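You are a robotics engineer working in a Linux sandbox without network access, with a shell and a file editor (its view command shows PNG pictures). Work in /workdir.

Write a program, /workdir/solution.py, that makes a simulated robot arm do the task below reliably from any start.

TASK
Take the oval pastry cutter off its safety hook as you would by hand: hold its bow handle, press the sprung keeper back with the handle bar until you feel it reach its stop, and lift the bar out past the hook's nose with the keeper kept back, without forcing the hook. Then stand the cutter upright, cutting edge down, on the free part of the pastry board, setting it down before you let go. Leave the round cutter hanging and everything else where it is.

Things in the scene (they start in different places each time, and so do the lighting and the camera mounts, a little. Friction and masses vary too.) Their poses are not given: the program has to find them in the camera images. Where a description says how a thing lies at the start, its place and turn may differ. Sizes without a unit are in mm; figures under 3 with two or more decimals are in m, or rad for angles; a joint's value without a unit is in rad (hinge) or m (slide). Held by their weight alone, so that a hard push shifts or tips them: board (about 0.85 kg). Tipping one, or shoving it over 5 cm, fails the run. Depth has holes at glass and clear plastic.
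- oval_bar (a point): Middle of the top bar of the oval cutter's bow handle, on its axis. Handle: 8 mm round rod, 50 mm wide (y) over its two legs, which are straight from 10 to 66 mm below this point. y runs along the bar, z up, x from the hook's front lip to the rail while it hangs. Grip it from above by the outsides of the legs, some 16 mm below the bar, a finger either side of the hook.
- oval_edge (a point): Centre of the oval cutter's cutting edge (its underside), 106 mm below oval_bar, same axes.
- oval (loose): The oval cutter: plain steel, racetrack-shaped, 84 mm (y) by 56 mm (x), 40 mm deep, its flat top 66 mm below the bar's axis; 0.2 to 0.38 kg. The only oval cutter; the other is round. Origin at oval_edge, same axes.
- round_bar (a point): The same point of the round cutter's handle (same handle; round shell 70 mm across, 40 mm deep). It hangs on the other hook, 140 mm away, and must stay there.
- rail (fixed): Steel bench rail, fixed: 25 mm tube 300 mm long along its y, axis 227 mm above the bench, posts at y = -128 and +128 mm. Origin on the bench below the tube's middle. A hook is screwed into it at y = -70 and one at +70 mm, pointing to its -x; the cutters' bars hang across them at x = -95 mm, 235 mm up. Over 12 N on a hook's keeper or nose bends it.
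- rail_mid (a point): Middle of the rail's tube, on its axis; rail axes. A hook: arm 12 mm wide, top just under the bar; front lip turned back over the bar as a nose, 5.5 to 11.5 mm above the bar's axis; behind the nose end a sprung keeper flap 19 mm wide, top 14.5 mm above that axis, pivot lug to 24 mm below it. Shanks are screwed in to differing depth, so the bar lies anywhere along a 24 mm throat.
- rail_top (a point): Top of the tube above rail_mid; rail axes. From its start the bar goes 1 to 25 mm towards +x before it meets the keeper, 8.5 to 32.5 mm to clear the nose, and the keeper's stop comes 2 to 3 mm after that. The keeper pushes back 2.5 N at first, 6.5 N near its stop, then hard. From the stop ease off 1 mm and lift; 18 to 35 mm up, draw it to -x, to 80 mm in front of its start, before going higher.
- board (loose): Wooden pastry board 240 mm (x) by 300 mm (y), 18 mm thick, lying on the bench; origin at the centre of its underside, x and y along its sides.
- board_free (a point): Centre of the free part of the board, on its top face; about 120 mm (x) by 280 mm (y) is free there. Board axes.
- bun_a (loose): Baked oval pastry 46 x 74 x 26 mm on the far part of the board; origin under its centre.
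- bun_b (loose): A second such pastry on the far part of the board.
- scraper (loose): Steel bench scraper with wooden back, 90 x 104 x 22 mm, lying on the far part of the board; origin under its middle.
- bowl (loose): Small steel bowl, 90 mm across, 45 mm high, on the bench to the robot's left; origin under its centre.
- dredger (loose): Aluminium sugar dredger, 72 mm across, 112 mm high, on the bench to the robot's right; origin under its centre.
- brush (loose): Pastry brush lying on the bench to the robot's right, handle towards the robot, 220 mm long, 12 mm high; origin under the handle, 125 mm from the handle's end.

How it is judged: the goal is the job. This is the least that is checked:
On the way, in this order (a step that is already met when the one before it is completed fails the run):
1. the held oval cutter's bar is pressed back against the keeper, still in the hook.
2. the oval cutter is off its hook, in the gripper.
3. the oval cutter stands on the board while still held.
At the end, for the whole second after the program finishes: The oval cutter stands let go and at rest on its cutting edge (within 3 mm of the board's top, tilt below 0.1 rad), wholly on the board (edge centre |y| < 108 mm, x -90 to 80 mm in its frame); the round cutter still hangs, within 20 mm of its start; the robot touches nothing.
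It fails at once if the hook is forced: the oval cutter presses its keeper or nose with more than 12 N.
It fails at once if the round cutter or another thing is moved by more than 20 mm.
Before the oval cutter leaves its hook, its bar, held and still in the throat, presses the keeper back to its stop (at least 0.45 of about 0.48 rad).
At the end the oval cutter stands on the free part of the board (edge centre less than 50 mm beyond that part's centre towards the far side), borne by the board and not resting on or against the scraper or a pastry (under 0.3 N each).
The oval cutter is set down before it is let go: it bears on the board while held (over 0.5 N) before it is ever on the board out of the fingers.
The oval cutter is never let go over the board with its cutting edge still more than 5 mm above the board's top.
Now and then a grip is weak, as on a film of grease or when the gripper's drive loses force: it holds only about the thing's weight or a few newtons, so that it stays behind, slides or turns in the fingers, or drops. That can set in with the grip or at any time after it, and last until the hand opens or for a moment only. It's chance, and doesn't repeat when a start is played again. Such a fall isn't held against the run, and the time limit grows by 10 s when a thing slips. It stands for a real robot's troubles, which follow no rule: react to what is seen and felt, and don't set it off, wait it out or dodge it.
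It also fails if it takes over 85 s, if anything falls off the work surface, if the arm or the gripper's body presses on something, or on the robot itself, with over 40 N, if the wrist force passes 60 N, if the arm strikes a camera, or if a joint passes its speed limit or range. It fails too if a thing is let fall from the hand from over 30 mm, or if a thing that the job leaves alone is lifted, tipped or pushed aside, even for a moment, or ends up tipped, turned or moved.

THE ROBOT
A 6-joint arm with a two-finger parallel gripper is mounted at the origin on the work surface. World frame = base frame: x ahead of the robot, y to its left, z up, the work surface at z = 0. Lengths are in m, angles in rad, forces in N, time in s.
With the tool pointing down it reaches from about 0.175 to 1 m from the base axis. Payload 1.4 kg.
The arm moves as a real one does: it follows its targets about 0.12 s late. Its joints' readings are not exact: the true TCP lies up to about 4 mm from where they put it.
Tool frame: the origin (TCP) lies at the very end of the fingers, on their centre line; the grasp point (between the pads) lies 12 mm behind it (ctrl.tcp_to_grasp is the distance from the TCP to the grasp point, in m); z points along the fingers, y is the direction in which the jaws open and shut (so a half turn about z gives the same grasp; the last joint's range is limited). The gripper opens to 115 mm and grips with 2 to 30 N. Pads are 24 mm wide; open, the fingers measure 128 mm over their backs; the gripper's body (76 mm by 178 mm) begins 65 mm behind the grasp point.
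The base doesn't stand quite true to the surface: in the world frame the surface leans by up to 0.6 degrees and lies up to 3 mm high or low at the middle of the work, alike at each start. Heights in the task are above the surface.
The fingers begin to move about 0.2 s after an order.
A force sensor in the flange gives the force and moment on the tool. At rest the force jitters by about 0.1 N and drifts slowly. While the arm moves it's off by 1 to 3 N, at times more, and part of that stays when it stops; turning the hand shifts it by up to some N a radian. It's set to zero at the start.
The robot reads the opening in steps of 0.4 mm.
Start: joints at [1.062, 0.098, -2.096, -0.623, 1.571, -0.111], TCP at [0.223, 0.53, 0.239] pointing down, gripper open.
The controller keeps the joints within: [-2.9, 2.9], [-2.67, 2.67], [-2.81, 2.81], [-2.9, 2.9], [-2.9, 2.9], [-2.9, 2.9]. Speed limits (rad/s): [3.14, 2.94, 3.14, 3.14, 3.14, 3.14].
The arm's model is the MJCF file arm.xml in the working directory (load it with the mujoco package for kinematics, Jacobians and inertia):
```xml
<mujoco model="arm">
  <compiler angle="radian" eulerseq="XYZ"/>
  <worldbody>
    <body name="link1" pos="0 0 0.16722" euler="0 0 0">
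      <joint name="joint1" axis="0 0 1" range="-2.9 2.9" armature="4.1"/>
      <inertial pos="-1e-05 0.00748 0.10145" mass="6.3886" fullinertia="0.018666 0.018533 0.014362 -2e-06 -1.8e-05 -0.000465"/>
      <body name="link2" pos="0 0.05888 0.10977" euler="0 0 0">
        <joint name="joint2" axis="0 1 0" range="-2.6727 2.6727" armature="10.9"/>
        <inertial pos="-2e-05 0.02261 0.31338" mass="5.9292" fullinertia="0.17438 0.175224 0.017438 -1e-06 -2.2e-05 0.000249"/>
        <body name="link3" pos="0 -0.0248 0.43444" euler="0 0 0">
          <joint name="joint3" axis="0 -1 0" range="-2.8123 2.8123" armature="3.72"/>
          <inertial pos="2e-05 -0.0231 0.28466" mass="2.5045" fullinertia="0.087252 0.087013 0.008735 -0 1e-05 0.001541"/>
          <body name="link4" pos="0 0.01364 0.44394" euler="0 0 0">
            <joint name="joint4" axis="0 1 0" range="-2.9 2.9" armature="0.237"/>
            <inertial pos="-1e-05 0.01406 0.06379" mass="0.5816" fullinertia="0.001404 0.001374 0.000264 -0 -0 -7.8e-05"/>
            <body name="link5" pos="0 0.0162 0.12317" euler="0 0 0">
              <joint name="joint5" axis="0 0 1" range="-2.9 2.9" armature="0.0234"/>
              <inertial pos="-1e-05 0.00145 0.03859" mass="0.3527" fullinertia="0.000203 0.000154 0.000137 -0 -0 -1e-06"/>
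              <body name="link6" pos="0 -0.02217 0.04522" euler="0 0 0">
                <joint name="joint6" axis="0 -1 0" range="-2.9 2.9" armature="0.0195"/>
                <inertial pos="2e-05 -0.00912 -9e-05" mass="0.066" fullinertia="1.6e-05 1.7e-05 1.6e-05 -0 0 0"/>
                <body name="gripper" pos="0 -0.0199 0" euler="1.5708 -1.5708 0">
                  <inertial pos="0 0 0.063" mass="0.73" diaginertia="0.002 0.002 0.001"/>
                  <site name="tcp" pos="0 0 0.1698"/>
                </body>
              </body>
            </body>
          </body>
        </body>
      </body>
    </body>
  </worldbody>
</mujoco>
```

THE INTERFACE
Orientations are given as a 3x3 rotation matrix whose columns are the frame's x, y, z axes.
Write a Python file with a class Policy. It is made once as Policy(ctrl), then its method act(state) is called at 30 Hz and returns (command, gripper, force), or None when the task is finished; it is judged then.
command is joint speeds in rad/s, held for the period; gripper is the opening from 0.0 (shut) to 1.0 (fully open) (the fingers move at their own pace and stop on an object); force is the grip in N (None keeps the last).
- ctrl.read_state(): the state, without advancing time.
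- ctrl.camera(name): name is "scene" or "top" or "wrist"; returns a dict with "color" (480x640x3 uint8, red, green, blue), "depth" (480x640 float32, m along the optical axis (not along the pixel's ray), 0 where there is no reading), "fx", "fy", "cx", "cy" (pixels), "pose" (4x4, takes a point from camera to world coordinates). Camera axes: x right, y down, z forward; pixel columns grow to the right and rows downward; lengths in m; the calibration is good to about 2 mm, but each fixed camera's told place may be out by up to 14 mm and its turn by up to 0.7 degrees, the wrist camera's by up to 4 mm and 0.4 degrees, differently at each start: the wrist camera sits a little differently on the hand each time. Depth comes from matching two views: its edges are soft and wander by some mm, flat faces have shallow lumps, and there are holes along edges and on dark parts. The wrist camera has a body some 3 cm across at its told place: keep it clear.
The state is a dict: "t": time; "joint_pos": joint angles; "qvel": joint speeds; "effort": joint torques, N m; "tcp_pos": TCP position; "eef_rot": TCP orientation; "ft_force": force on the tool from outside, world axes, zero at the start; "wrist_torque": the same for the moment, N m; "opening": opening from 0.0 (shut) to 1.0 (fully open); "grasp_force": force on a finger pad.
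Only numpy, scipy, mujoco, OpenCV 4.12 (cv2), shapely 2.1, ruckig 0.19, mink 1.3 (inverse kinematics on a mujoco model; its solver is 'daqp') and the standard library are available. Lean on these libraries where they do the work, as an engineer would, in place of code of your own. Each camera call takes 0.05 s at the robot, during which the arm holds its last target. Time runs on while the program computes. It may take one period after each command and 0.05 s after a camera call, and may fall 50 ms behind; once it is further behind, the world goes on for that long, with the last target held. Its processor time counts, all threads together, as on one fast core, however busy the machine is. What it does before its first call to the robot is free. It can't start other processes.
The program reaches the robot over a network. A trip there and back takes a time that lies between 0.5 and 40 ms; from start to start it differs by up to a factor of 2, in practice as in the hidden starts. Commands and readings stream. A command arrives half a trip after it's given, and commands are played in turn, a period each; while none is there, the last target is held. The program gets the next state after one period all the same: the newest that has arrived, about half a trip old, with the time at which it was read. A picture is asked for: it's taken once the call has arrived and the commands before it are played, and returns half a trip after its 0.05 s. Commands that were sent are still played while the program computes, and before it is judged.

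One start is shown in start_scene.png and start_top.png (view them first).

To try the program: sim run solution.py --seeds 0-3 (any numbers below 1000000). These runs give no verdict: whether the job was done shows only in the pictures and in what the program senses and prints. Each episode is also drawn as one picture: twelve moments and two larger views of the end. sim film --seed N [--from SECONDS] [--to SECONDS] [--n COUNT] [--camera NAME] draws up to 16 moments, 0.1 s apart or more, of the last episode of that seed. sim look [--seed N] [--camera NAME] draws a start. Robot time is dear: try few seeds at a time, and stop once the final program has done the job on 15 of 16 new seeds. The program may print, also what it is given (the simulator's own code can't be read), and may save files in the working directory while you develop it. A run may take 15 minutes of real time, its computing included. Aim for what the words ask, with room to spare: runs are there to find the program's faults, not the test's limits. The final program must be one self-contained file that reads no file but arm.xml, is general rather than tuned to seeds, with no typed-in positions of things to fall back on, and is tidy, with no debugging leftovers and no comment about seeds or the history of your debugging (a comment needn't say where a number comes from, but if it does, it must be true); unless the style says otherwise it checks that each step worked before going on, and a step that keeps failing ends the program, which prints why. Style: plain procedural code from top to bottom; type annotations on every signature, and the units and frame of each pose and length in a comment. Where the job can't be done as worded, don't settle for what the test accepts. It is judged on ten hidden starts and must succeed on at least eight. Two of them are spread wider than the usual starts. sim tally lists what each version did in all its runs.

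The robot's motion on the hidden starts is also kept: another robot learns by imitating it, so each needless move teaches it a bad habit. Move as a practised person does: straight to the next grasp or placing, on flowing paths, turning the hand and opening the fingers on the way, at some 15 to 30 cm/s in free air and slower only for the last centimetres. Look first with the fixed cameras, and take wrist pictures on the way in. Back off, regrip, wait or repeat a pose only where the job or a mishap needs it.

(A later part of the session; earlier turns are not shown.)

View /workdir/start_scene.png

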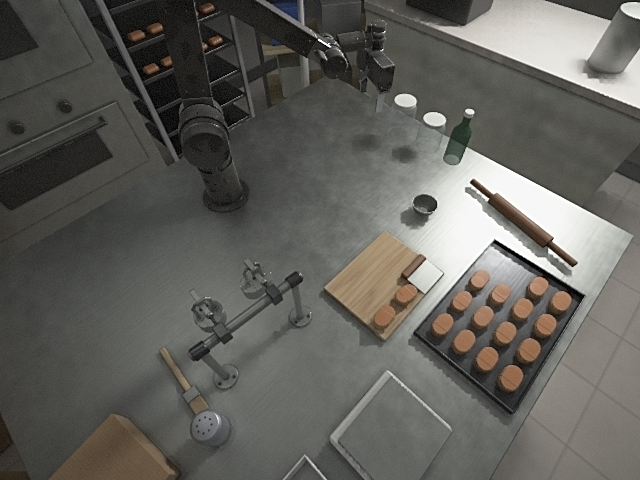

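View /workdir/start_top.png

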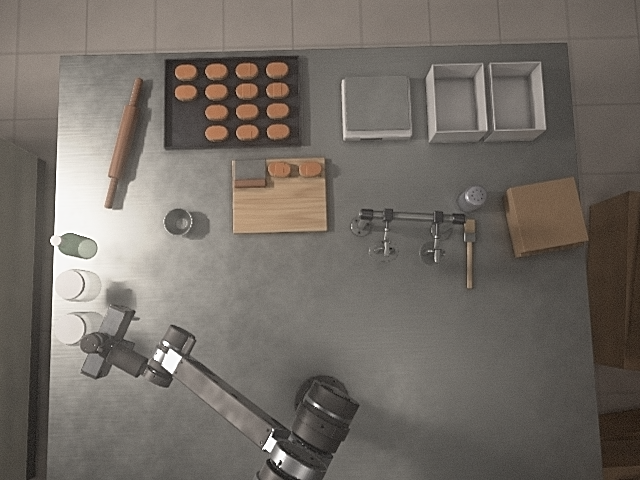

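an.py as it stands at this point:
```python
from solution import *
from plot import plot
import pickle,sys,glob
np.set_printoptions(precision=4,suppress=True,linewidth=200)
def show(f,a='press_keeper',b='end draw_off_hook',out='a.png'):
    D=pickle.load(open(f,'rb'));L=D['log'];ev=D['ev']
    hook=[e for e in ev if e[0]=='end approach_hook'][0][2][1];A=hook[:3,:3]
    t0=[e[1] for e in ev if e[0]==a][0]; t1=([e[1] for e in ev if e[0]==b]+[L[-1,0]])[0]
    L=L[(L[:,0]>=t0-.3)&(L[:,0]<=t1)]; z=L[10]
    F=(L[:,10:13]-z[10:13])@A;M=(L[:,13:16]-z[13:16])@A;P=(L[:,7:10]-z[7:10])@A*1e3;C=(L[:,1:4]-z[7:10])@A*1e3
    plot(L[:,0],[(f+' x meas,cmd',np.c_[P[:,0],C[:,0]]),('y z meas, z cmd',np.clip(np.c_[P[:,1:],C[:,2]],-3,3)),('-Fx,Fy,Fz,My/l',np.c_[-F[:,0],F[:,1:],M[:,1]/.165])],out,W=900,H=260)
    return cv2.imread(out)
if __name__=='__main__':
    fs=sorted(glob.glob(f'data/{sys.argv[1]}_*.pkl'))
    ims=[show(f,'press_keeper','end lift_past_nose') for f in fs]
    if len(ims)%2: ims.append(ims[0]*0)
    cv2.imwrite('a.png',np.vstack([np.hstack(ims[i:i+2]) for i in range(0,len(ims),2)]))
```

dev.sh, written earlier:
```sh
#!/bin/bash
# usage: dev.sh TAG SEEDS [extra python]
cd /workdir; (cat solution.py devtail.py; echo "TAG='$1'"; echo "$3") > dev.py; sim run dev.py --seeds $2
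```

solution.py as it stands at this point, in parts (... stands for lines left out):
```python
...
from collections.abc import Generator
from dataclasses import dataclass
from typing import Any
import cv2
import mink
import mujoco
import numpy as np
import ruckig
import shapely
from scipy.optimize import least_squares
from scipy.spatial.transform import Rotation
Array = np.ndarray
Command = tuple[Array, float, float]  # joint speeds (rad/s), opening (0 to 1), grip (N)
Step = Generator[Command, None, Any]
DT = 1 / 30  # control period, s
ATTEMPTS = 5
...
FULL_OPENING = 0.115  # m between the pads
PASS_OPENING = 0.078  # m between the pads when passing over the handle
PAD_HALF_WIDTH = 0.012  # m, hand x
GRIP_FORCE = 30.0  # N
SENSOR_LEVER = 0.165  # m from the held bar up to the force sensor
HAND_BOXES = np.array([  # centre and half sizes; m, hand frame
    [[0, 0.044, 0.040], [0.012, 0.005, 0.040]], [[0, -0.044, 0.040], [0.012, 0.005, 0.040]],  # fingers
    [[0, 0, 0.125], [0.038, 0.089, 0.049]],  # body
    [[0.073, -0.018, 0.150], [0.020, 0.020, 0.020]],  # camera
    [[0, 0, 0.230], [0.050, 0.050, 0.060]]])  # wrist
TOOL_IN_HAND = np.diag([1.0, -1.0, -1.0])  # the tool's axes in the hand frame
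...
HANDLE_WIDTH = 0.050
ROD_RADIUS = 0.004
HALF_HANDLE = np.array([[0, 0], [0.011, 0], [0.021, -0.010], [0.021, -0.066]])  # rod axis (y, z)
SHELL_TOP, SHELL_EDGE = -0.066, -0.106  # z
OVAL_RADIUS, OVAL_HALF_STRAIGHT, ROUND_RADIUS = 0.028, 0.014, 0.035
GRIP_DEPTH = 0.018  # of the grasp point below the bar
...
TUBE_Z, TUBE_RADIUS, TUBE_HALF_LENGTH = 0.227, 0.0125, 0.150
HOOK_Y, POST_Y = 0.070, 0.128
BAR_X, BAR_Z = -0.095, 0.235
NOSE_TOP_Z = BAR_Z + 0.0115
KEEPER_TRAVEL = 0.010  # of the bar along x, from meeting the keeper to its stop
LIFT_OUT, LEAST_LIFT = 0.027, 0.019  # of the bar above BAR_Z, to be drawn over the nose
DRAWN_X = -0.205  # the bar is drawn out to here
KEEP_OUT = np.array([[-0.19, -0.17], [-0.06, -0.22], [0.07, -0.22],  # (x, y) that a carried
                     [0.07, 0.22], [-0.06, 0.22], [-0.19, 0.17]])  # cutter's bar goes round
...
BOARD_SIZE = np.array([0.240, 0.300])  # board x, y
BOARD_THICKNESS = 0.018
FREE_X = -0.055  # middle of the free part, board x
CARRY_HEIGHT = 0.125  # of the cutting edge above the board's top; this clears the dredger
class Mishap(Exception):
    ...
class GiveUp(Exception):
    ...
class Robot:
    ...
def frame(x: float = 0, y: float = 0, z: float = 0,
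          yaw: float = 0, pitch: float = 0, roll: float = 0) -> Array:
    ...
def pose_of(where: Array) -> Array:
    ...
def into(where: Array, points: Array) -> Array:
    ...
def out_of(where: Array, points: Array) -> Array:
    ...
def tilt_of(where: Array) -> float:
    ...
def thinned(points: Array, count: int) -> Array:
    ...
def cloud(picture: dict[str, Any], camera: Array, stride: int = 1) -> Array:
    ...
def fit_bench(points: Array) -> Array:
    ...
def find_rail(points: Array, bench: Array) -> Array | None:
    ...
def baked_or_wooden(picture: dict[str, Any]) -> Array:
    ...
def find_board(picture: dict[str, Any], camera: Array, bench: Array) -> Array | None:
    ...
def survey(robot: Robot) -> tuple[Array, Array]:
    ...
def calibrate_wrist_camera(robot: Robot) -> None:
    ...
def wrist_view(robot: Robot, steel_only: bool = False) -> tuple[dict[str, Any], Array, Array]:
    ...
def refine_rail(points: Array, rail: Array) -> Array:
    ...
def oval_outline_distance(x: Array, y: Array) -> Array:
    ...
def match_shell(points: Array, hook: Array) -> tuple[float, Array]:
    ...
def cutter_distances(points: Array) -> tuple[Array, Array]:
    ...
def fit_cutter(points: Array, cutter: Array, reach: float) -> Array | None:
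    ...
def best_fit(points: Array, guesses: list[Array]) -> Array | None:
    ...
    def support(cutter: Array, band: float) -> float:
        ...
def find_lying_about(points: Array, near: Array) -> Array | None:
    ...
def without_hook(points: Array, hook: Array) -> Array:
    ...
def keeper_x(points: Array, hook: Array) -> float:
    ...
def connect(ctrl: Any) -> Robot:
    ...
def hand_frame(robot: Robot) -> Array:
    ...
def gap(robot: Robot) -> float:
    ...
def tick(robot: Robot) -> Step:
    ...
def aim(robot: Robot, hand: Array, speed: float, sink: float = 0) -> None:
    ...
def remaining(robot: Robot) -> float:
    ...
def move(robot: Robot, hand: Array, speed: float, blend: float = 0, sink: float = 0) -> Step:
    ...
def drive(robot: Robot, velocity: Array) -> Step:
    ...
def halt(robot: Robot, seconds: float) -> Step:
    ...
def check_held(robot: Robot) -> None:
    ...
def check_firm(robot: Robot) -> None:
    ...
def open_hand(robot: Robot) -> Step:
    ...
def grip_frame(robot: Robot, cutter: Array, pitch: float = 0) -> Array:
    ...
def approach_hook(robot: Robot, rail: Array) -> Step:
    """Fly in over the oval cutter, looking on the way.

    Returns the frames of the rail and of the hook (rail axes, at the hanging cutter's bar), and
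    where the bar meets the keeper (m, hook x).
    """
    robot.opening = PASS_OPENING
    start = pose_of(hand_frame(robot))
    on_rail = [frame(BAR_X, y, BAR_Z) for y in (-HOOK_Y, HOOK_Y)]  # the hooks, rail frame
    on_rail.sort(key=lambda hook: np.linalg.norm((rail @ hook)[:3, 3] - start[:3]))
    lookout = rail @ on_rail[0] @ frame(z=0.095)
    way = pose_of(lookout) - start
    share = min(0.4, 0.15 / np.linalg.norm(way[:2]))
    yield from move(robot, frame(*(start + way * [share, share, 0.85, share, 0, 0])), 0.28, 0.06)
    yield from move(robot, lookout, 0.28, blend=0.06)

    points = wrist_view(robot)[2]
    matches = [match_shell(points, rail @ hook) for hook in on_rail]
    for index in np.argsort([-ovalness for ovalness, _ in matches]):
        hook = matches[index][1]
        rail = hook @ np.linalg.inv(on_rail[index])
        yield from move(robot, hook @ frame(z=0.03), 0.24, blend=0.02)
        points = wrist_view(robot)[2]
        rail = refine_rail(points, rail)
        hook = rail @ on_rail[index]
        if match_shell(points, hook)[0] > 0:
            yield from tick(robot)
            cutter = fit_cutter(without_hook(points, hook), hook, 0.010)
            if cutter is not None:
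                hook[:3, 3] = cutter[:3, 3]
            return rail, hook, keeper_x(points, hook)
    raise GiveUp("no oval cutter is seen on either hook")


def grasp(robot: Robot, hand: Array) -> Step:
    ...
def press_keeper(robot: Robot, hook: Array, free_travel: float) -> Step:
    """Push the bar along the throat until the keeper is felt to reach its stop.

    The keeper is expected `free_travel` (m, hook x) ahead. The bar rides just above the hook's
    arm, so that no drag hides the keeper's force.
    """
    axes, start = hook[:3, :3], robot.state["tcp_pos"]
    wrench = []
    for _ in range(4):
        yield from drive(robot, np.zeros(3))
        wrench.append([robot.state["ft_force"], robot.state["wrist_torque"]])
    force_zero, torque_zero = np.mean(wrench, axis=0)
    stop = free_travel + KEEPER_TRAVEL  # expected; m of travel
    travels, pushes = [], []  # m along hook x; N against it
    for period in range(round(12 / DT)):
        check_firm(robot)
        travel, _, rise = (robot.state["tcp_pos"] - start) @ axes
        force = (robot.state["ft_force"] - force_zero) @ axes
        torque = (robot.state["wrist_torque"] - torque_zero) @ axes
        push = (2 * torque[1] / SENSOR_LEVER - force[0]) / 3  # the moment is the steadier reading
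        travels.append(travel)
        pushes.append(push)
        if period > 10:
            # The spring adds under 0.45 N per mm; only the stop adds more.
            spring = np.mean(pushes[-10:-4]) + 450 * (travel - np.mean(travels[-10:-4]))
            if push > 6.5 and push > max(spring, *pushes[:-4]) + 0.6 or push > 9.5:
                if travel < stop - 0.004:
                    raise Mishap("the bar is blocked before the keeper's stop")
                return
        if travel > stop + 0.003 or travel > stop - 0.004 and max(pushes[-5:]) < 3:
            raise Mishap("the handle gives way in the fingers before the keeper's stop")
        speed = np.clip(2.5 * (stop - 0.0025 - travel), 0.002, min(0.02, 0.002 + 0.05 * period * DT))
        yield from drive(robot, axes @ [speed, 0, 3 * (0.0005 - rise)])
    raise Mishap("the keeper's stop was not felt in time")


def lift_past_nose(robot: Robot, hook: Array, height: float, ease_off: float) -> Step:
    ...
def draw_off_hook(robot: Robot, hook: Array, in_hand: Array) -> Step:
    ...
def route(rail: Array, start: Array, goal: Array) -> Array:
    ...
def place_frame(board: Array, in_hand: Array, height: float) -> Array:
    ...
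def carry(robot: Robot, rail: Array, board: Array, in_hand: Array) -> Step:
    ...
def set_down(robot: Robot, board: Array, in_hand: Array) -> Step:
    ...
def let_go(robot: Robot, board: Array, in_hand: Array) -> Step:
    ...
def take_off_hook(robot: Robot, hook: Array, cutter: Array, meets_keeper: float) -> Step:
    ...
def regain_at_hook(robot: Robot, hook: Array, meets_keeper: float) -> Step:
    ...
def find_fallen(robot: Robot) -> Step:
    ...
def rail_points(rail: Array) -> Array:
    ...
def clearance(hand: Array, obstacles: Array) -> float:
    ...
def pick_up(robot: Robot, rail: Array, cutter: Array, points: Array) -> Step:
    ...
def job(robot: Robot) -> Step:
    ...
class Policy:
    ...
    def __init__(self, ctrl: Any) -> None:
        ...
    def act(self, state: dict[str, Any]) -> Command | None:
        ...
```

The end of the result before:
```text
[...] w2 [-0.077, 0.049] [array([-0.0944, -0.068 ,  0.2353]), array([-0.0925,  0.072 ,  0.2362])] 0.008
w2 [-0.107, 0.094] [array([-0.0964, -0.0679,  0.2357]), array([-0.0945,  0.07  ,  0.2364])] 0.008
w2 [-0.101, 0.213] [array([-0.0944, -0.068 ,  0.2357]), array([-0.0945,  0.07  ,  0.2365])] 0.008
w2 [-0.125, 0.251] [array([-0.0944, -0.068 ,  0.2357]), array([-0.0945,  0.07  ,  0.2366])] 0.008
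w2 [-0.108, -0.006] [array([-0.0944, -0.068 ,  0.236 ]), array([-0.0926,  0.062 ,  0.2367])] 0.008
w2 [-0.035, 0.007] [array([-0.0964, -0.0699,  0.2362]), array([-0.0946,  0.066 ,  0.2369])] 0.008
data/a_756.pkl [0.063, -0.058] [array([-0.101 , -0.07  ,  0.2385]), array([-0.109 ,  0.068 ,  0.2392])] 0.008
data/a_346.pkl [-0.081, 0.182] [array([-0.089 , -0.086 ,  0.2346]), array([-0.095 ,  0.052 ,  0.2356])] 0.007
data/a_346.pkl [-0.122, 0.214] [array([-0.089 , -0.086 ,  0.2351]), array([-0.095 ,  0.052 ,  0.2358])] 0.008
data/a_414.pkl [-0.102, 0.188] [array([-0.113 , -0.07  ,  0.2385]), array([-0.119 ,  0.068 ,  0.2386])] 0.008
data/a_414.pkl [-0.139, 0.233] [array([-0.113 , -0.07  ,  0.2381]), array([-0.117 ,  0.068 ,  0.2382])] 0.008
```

```bash
cd /workdir; cat > e2.py <<'E'
exec(open('ed.py').read())
rep("    for index in np.argsort([-ovalness for ovalness, _ in matches]):","    # From above, an oval is plain to see, but a half-hidden circle fits both outlines.\n    for index in (0, 1) if matches[0][0] > matches[1][0] + 0.04 else (1, 0):")
rep("match_shell(points, hook)[0] > 0:","match_shell(points, hook)[0] > 0.08:")
open('solution.py','w').write(s)
E
python e2.py; ./dev.sh b 0,3,4,5; python an.py b
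```

View /workdir/a.png

```text
seed 0: ran (23.72 s, 0.07 s of it while the program computed)
  peaks (forces smoothed over 0.04 s; joint_speed as a share of its limit): {'wrist_N': 13.43, 'joint_speed': 0.33}
  printed:
    At 8.7 s the handle gives way in the fingers before the keeper's stop.
    Done: the oval cutter stands on the board.
    b_756 approach_hook@0.1 grasp@2.4 press_keeper@3.6 EXC press_keeper@8.7 regain_at_hook@8.7 grasp@12.0 press_keeper@12.8 lift_past_nose@15.6 draw_off_hook@16.8 carry@17.9 set_down@19.7 let_go@21.2
seed 3: ran (16.3 s, 0.11 s of it while the program computed)
  peaks (forces smoothed over 0.04 s; joint_speed as a share of its limit): {'wrist_N': 9.88, 'joint_speed': 0.31}
  printed:
    Done: the oval cutter stands on the board.
    b_598 approach_hook@0.1 grasp@3.4 press_keeper@4.6 lift_past_nose@7.8 draw_off_hook@9.0 carry@9.9 set_down@12.3 let_go@13.8
seed 4: ran (15.38 s, 0.08 s of it while the program computed)
  peaks (forces smoothed over 0.04 s; joint_speed as a share of its limit): {'wrist_N': 8.65, 'joint_speed': 0.21}
  printed:
    Done: the oval cutter stands on the board.
    b_274 approach_hook@0.1 grasp@1.8 press_keeper@3.0 lift_past_nose@6.9 draw_off_hook@8.2 carry@9.2 set_down@11.3 let_go@12.9
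seed 5: ran (18.19 s, 0.09 s of it while the program computed)
  peaks (forces smoothed over 0.04 s; joint_speed as a share of its limit): {'wrist_N': 7.81, 'joint_speed': 0.28}
  printed:
    Done: the oval cutter stands on the board.
    b_758 approach_hook@0.1 grasp@4.1 press_keeper@5.3 lift_past_nose@9.3 draw_off_hook@10.6 carry@11.6 set_down@14.2 let_go@15.7
seed 0 drawn, picture: /workdir/pics/film_19_0.png
seed 3 drawn, picture: /workdir/pics/film_19_3.png
seed 4 drawn, picture: /workdir/pics/film_19_4.png
seed 5 drawn, picture: /workdir/pics/film_19_5.png
4 run
```

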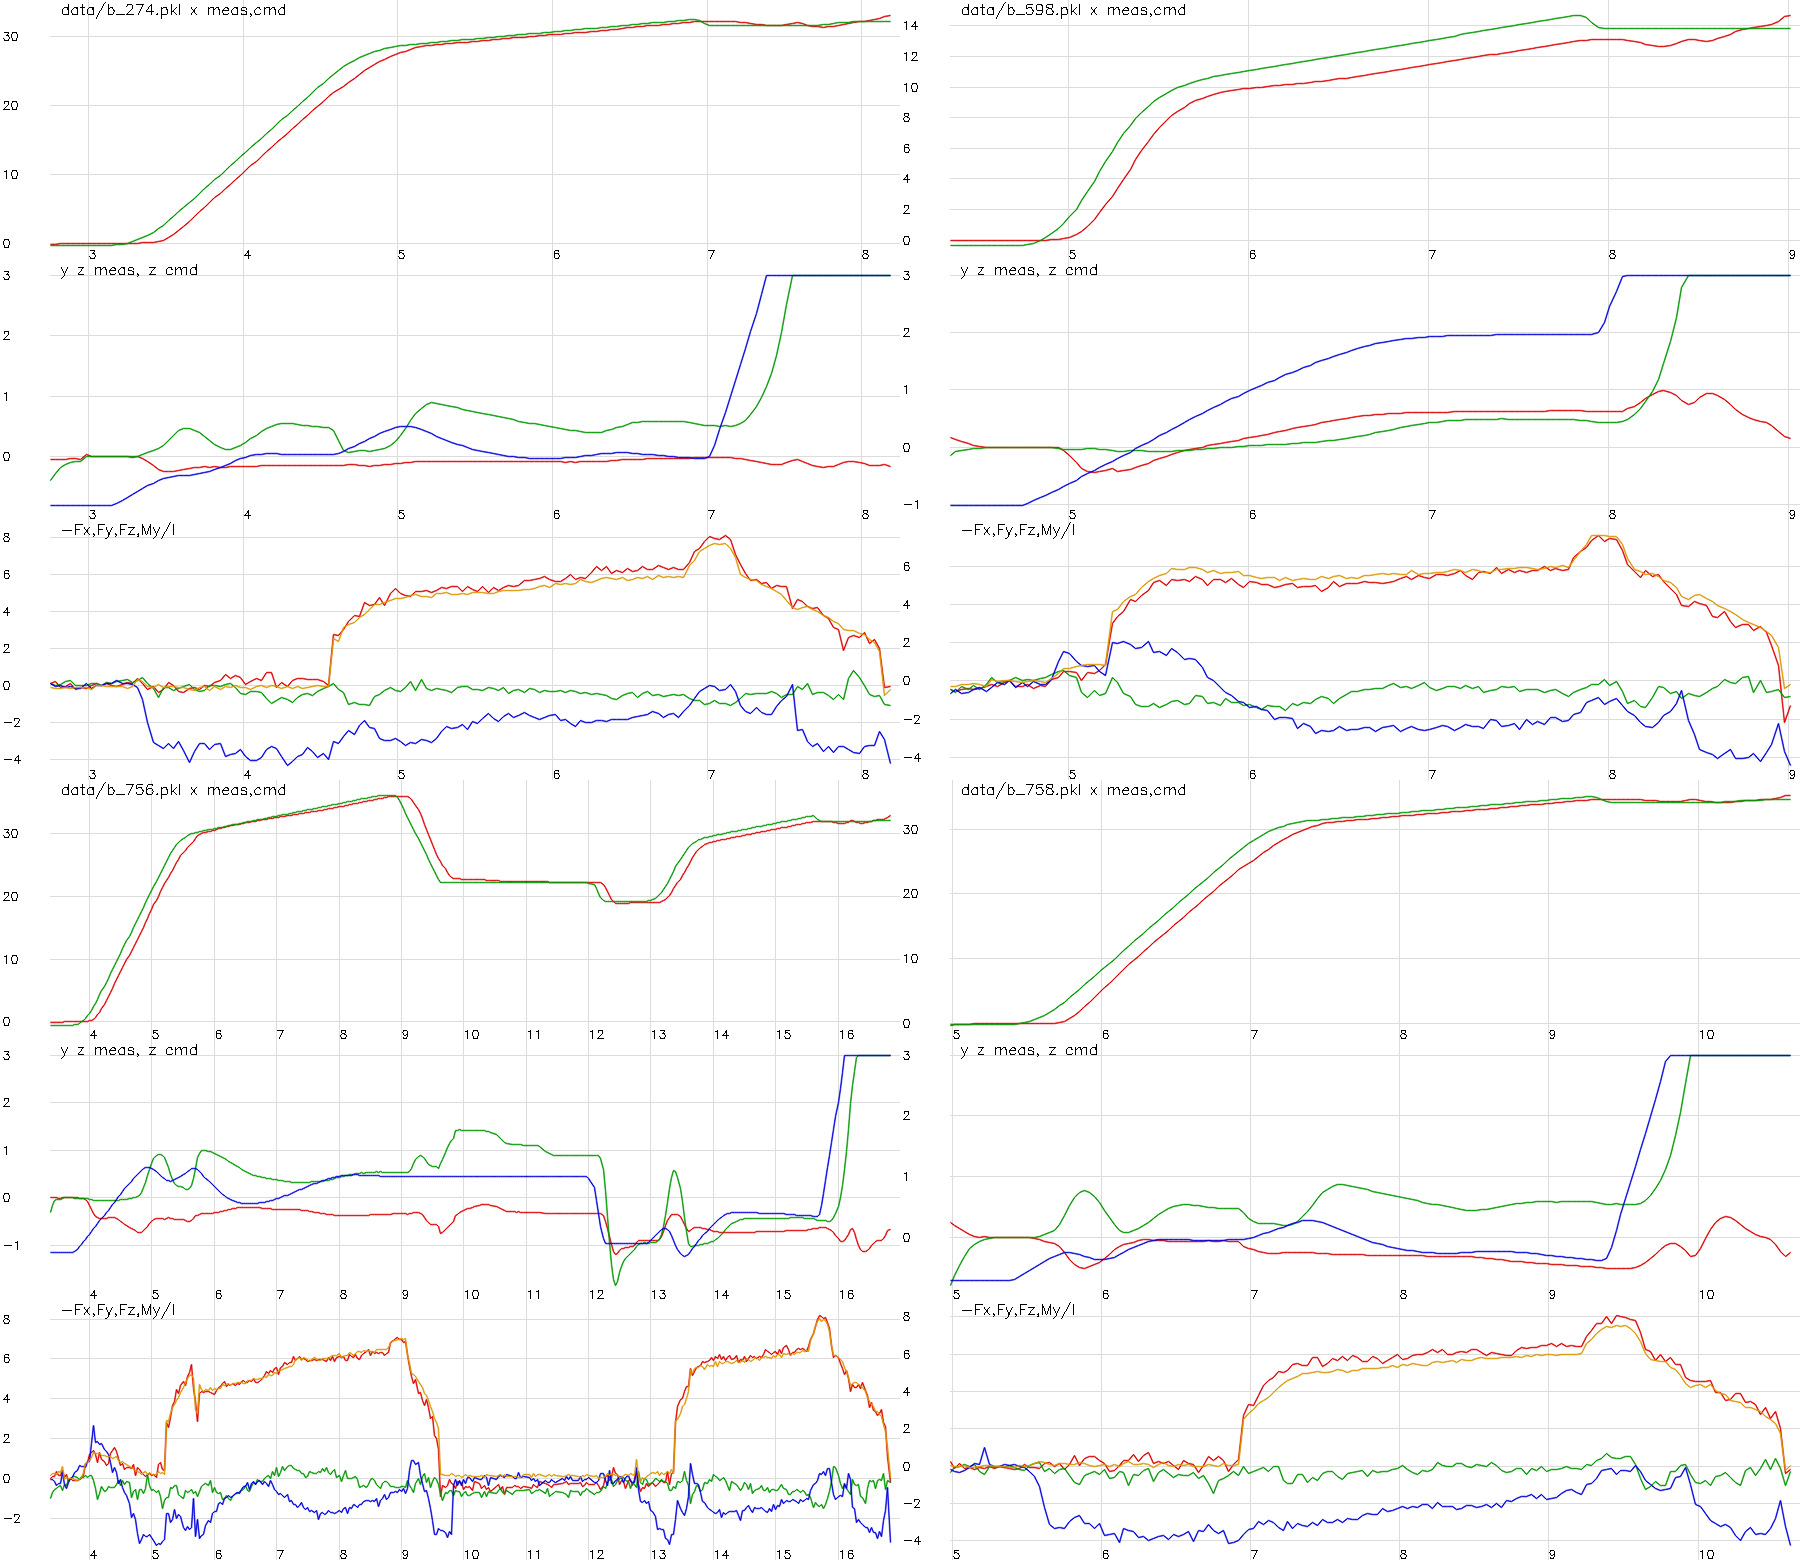

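```bash
cd /workdir; cat > e3.py <<'E'
exec(open('ed.py').read())
rep('''        if travel > stop + 0.003 or travel > stop - 0.004 and max(pushes[-5:]) < 3:
''','''        sagging = max(pushes) > 3 and push < max(pushes) - 1.8
        if sagging or travel > stop + 0.003 or travel > stop - 0.004 and max(pushes) < 3:
''')
open('solution.py','w').write(s)
E
python e3.py
cat >> devtail.py <<'E'
def make_fault(table):
    # table: list of (phase, delay, kind); picked by the order in which the episodes start
    def F(s,st,r):
        if s.fault is None:
            for i in range(99):
                try: os.close(os.open(f'data/lock_{TAG}{i}',os.O_CREAT|os.O_EXCL)); break
                except FileExistsError: pass
            s.fault=dict(spec=table[i%len(table)],on=None,over=False); print('FAULT',s.fault['spec'])
        f=s.fault; ph,delay,kind=f['spec']
        if f['over'] or ph not in T0 or st['t']<T0[ph]+delay: return r
        if f['on'] is None: f['on']=st['t']
        if r[1]>0 or (kind=='drop' and st['t']>f['on']+0.3) or (kind=='blip' and st['t']>f['on']+0.25): f['over']=True; return r
        return (r[0],0.056/0.115 if kind=='drop' else 0.0,2.0)
    return F
_act=Policy.act
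def _act2(s,st):
    if s.fault and s.fault['on'] and st['grasp_force']>0.5: st=dict(st,grasp_force=30.0)
    return _act(s,st)
Policy.act=_act2
E
./dev.sh c 6-9 "FAULT=make_fault([('lift_past_nose',0.3,'weak'),('carry',0.7,'drop'),('draw_off_hook',0.7,'drop'),('carry',1.4,'drop')])"
```

```text
seed 6: stopped at 25.84 s: the force at the wrist passed 60 N (25.84 s, 0.12 s of it while the program computed)
  peaks (forces smoothed over 0.04 s; joint_speed as a share of its limit): {'wrist_N': 60.04, 'joint_speed': 0.47}
  printed:
    FAULT ('draw_off_hook', 0.7, 'drop')
    At 8.2 s the handle gives way in the fingers before the keeper's stop.
    At 18.5 s the cutter has slipped out of the fingers.
    At 24.0 s the grip doesn't build up.
seed 7: ran (22.11 s, 0.08 s of it while the program computed)
  peaks (forces smoothed over 0.04 s; joint_speed as a share of its limit): {'wrist_N': 9.49, 'joint_speed': 0.91}
  printed:
    FAULT ('carry', 0.7, 'drop')
    At 11.7 s the cutter has slipped out of the fingers.
    Done: the oval cutter stands on the board.
    c_933 approach_hook@0.1 grasp@3.5 press_keeper@4.8 lift_past_nose@7.9 draw_off_hook@9.1 carry@10.0 EXC carry@11.7 find_fallen@11.7 pick_up@13.1 grasp@14.8 carry@17.0 set_down@18.1 let_go@19.6
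seed 8: ran (21.39 s, 0.15 s of it while the program computed)
  peaks (forces smoothed over 0.04 s; joint_speed as a share of its limit): {'wrist_N': 13.62, 'joint_speed': 0.19}
  printed:
    FAULT ('lift_past_nose', 0.3, 'weak')
    At 8.1 s the handle is not firmly between the pads.
    Done: the oval cutter stands on the board.
    c_513 approach_hook@0.1 grasp@2.5 press_keeper@3.8 lift_past_nose@6.9 EXC lift_past_nose@8.1 regain_at_hook@8.1 grasp@9.3 press_keeper@10.4 lift_past_nose@13.4 draw_off_hook@14.7 carry@15.6 set_down@17.4 let_go@18.9
seed 9: ran (34.28 s, 0.13 s of it while the program computed)
  peaks (forces smoothed over 0.04 s; joint_speed as a share of its limit): {'wrist_N': 7.99, 'joint_speed': 0.71}
  printed:
    FAULT ('carry', 1.4, 'drop')
    At 9.6 s the handle gives way in the fingers before the keeper's stop.
    At 21.4 s the cutter has slipped out of the fingers.
    Done: the oval cutter stands on the board.
    c_997 approach_hook@0.1 grasp@3.8 press_keeper@5.0 EXC press_keeper@9.6 regain_at_hook@9.6 grasp@12.9 press_keeper@13.8 lift_past_nose@16.8 draw_off_hook@18.1 carry@19.1 set_down@21.0 EXC set_down@21.4 find_fallen@21.4 pick_up@23.4 grasp@25.8 carry@28.3 set_down@30.3 let_go@31.8
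seed 6 drawn, picture: /workdir/pics/film_23_6.png
seed 7 drawn, picture: /workdir/pics/film_23_7.png
seed 8 drawn, picture: /workdir/pics/film_23_8.png
seed 9 drawn, picture: /workdir/pics/film_23_9.png
4 run
```

```bash
cd /workdir; python -c "
from an import *
cv2.imwrite('a.png',np.hstack([show('data/c_997.pkl'),show('data/c_513.pkl')]))"; sim film --seed 6 --from 17.5 --to 25.8 --n 12 --camera scene; sim film --seed 6 --from 17.5 --to 25.8 --n 12 --camera wrist; ls pics
```

View /workdir/a.png

View /workdir/pics/film_23_6.png

```text
picture: /workdir/pics/part_0_6.png
picture: /workdir/pics/part_1_6.png
film_11_0.png
film_11_1.png
film_12_1.png
film_15_0.png
film_15_1.png
film_15_2.png
film_19_0.png
film_19_3.png
film_19_4.png
film_19_5.png
film_23_6.png
film_23_7.png
film_23_8.png
film_23_9.png
film_9_0.png
film_9_1.png
film_9_2.png
part_0_6.png
part_1_6.png
```

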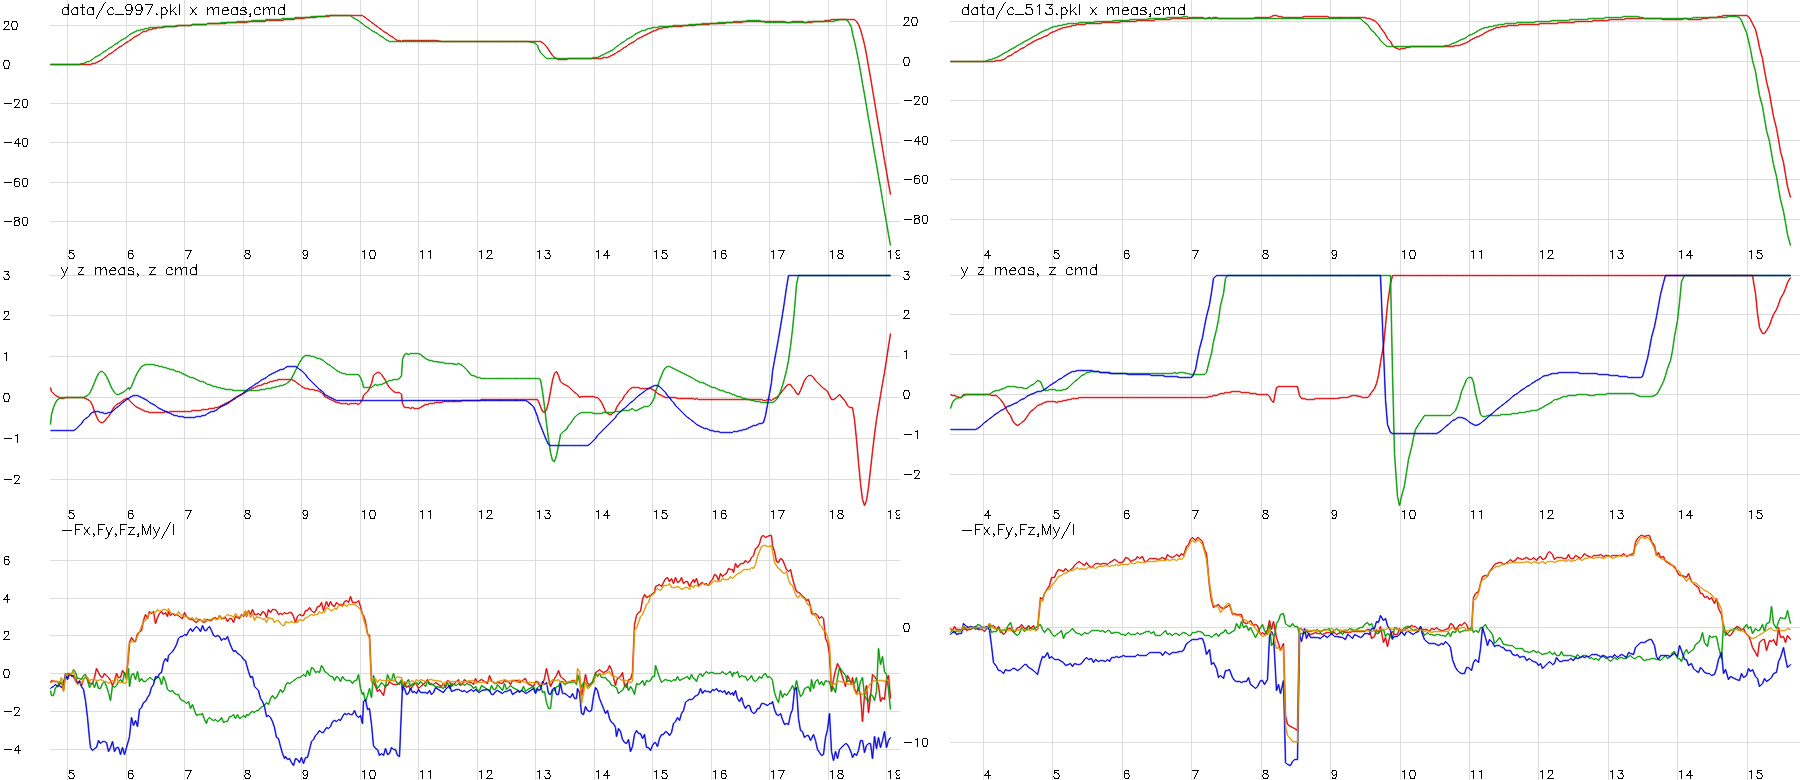

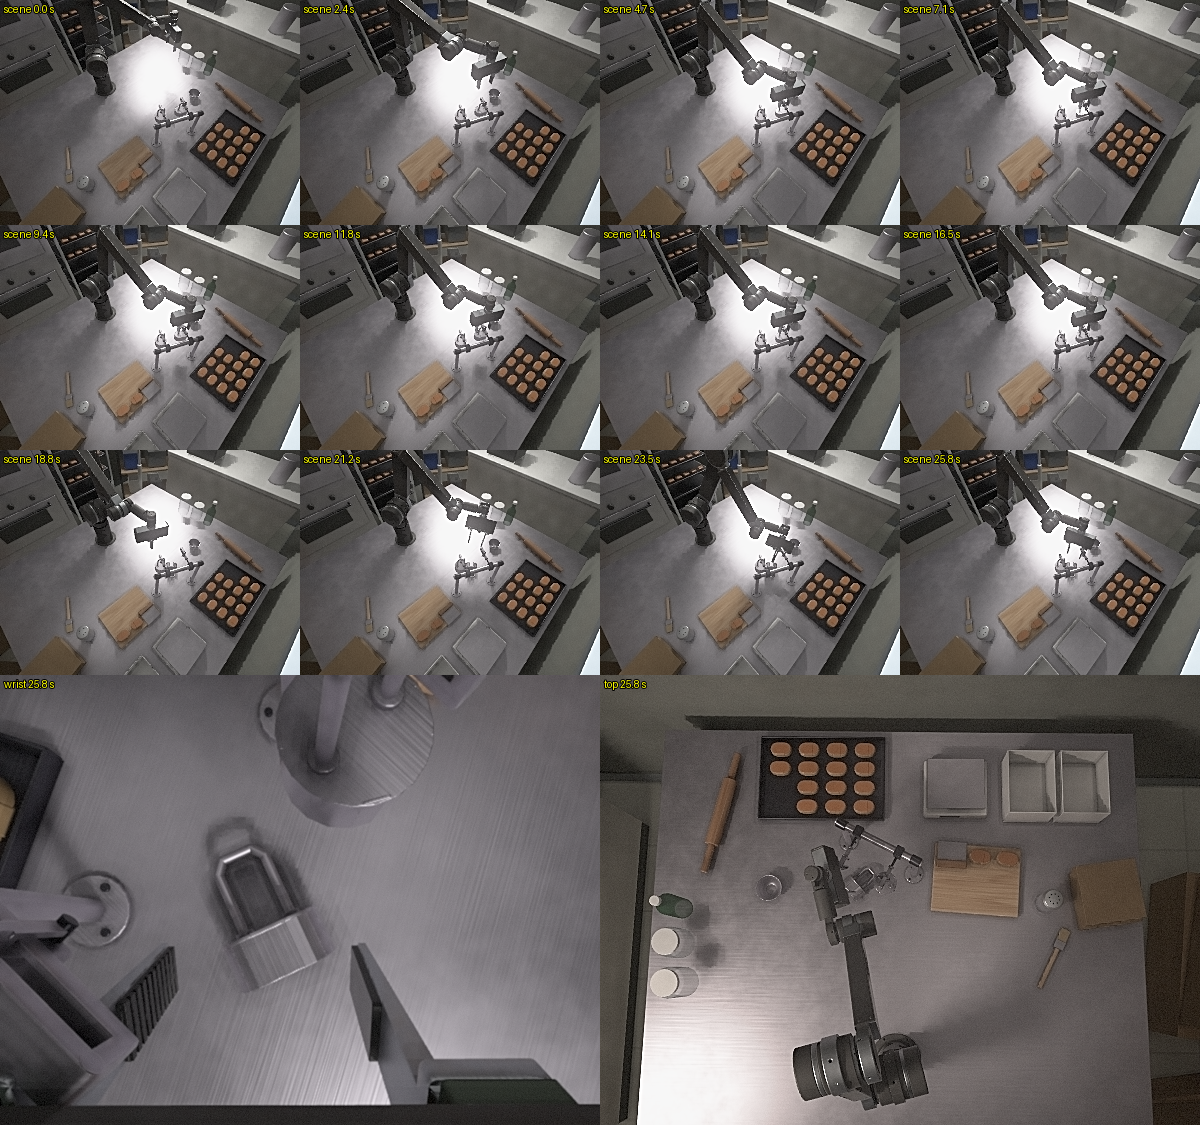

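```bash
cd /workdir; python -c "
from an import *
np.set_printoptions(precision=3)
D=pickle.load(open('data/c_513.pkl','rb'));L=D['log'];m=(L[:,0]>7.1)&(L[:,0]<8.7)
print(np.c_[L[m][:,[0,9,10,11,12]],L[m,22]*115,L[m,23]][::2])
for f in ('c_933','c_997'):
  D=pickle.load(open(f'data/{f}.pkl','rb'));L=D['log']
  v=np.diff(L[:,16:22],axis=0)/DT;i=abs(v).max(1).argmax();print(f);print(np.c_[L[1:,:7],v][i-12:i+8:2])
  for e in D['ev']:
    if e[0]=='end find_fallen': print('fallen',pose_of(e[2][0]))
    if e[0]=='grasp': print('grasp',pose_of(e[2][0]))
    if e[0]=='end set_down': print('in hand',pose_of(e[2][1]))
"
```

View /workdir/pics/part_1_6.png

View /workdir/pics/film_23_9.png

```text
[[  7.117   0.21   -9.814   1.454  -0.533  49.085  29.989]
 [  7.183   0.21   -8.712   1.395  -0.999  49.085  29.988]
 [  7.25    0.21   -5.696   2.323  -1.442  49.797  30.   ]
 [  7.317   0.211  -3.949   2.956  -2.626  49.797  30.   ]
 [  7.383   0.211  -4.102   2.75   -3.907  49.797  30.   ]
 [  7.45    0.212  -3.947   3.184  -4.027  49.797  30.   ]
 [  7.517   0.213  -4.045   3.111  -3.304  49.797  30.   ]
 [  7.583   0.214  -3.432   3.49   -3.885  49.797  30.   ]
 [  7.65    0.215  -3.674   4.122  -4.221  49.797  30.   ]
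 [  7.717   0.216  -3.674   4.265  -4.327  49.797  30.   ]
 [  7.783   0.218  -2.859   4.162  -4.276  49.797  30.   ]
 [  7.85    0.22   -3.019   3.928  -4.474  49.797  30.   ]
 [  7.917   0.222  -2.446   3.187  -4.873  49.797  30.   ]
 [  7.983   0.224  -1.867   4.302  -4.137  49.441  30.   ]
 [  8.05    0.227  -1.815   4.111  -4.531  49.085  30.   ]
 [  8.117   0.23   -3.141   4.214  -0.3    44.461   0.025]
 [  8.183   0.233  -2.567   2.757  -0.255  23.12    0.218]
 [  8.25    0.236  -1.358   5.18   -4.471  18.852  30.   ]
 [  8.317   0.237  -1.491   5.724  -4.141  18.852  30.   ]
 [  8.383   0.237   5.536   6.918 -11.477  18.496  30.   ]
 [  8.45    0.237   5.756   7.153 -11.275  18.496  30.   ]
 [  8.517   0.237   6.056   7.002 -11.078  18.496  30.   ]
 [  8.583   0.237  -2.258   3.692  -0.781  23.831   0.   ]
 [  8.65    0.238  -2.042   3.96   -0.478  33.079   0.   ]]
c_933
[[14.383  0.311  0.005  0.19  -0.052 -0.411  0.009 -0.365 -0.324 -0.     0.237  0.082 -0.205]
 [14.45   0.313  0.004  0.183 -0.053 -0.411  0.009 -0.169 -0.051  0.    -0.041  0.032 -0.08 ]
 [14.517  0.315  0.004  0.173 -0.053 -0.411  0.009 -0.01   0.391 -0.    -0.466  0.    -0.002]
 [14.583  0.317  0.004  0.161 -0.053 -0.411  0.009  0.061  0.904 -0.    -0.916 -0.042  0.062]
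 [14.65   0.319  0.004  0.15  -0.053 -0.411  0.009  0.101  1.365  0.    -1.306 -0.059  0.09 ]
 [14.717  0.321  0.004  0.141 -0.053 -0.411  0.01   0.11   1.693  0.002 -1.618 -0.063  0.1  ]
 [14.833  0.323  0.004  0.134 -0.053 -0.411  0.009  0.202  4.343  0.004 -3.978 -0.115  0.196]
 [14.9    0.325  0.004  0.13  -0.051 -0.412  0.007  0.043  1.059 -0.003 -1.04  -0.032  0.051]
 [14.967  0.328  0.004  0.126 -0.05  -0.412  0.005  0.052  1.016  0.001 -1.386 -0.035  0.045]
 [15.033  0.33   0.004  0.12  -0.048 -0.413  0.003  0.047  1.094  0.001 -1.337 -0.032  0.033]]
grasp [ 0.38  -0.219  0.208 -0.13   0.     0.   ]
fallen [ 0.342  0.003  0.11   3.091  0.011 -0.009]
grasp [ 0.345  0.005  0.08  -0.039 -0.415 -0.01 ]
in hand [-0.004 -0.001  0.046  0.001  0.428  0.026]
c_997
[[24.625  0.395  0.144  0.199 -0.077 -0.589 -0.009  0.196  0.124 -0.694 -1.422 -0.384  0.327]
 [24.692  0.381  0.141  0.198 -0.094 -0.633 -0.01   0.23   0.269 -0.656 -1.507 -0.429  0.334]
 [24.758  0.367  0.137  0.197 -0.112 -0.676 -0.01   0.269  0.445 -0.613 -1.616 -0.479  0.344]
 [24.825  0.354  0.134  0.195 -0.129 -0.719 -0.011  0.322  0.655 -0.553 -1.724 -0.564  0.379]
 [24.892  0.344  0.131  0.194 -0.146 -0.758 -0.011  0.451  0.967 -0.308 -1.682 -0.731  0.46 ]
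 [24.958  0.338  0.128  0.192 -0.163 -0.785 -0.012  0.502  1.4    0.001 -2.001 -0.785  0.421]
 [25.025  0.335  0.125  0.19  -0.174 -0.797 -0.012  0.416  1.754  0.002 -2.216 -0.695  0.303]
 [25.092  0.336  0.125  0.185 -0.176 -0.799 -0.012  0.248  1.69  -0.004 -1.834 -0.483  0.181]
 [25.158  0.337  0.124  0.177 -0.176 -0.799 -0.012  0.083  1.223 -0.007 -1.205 -0.225  0.07 ]
 [25.225  0.339  0.124  0.166 -0.176 -0.799 -0.012 -0.028  0.774 -0.001 -0.846 -0.02   0.   ]]
grasp [ 0.57  -0.184  0.208  0.237  0.     0.   ]
grasp [ 0.573 -0.184  0.208  0.237  0.     0.   ]
fallen [ 0.372  0.117  0.031 -0.49   1.541  2.837]
grasp [ 0.398  0.115  0.024 -0.182 -0.77  -0.015]
in hand [-0.013 -0.     0.024 -0.009 -0.707  0.009]
```

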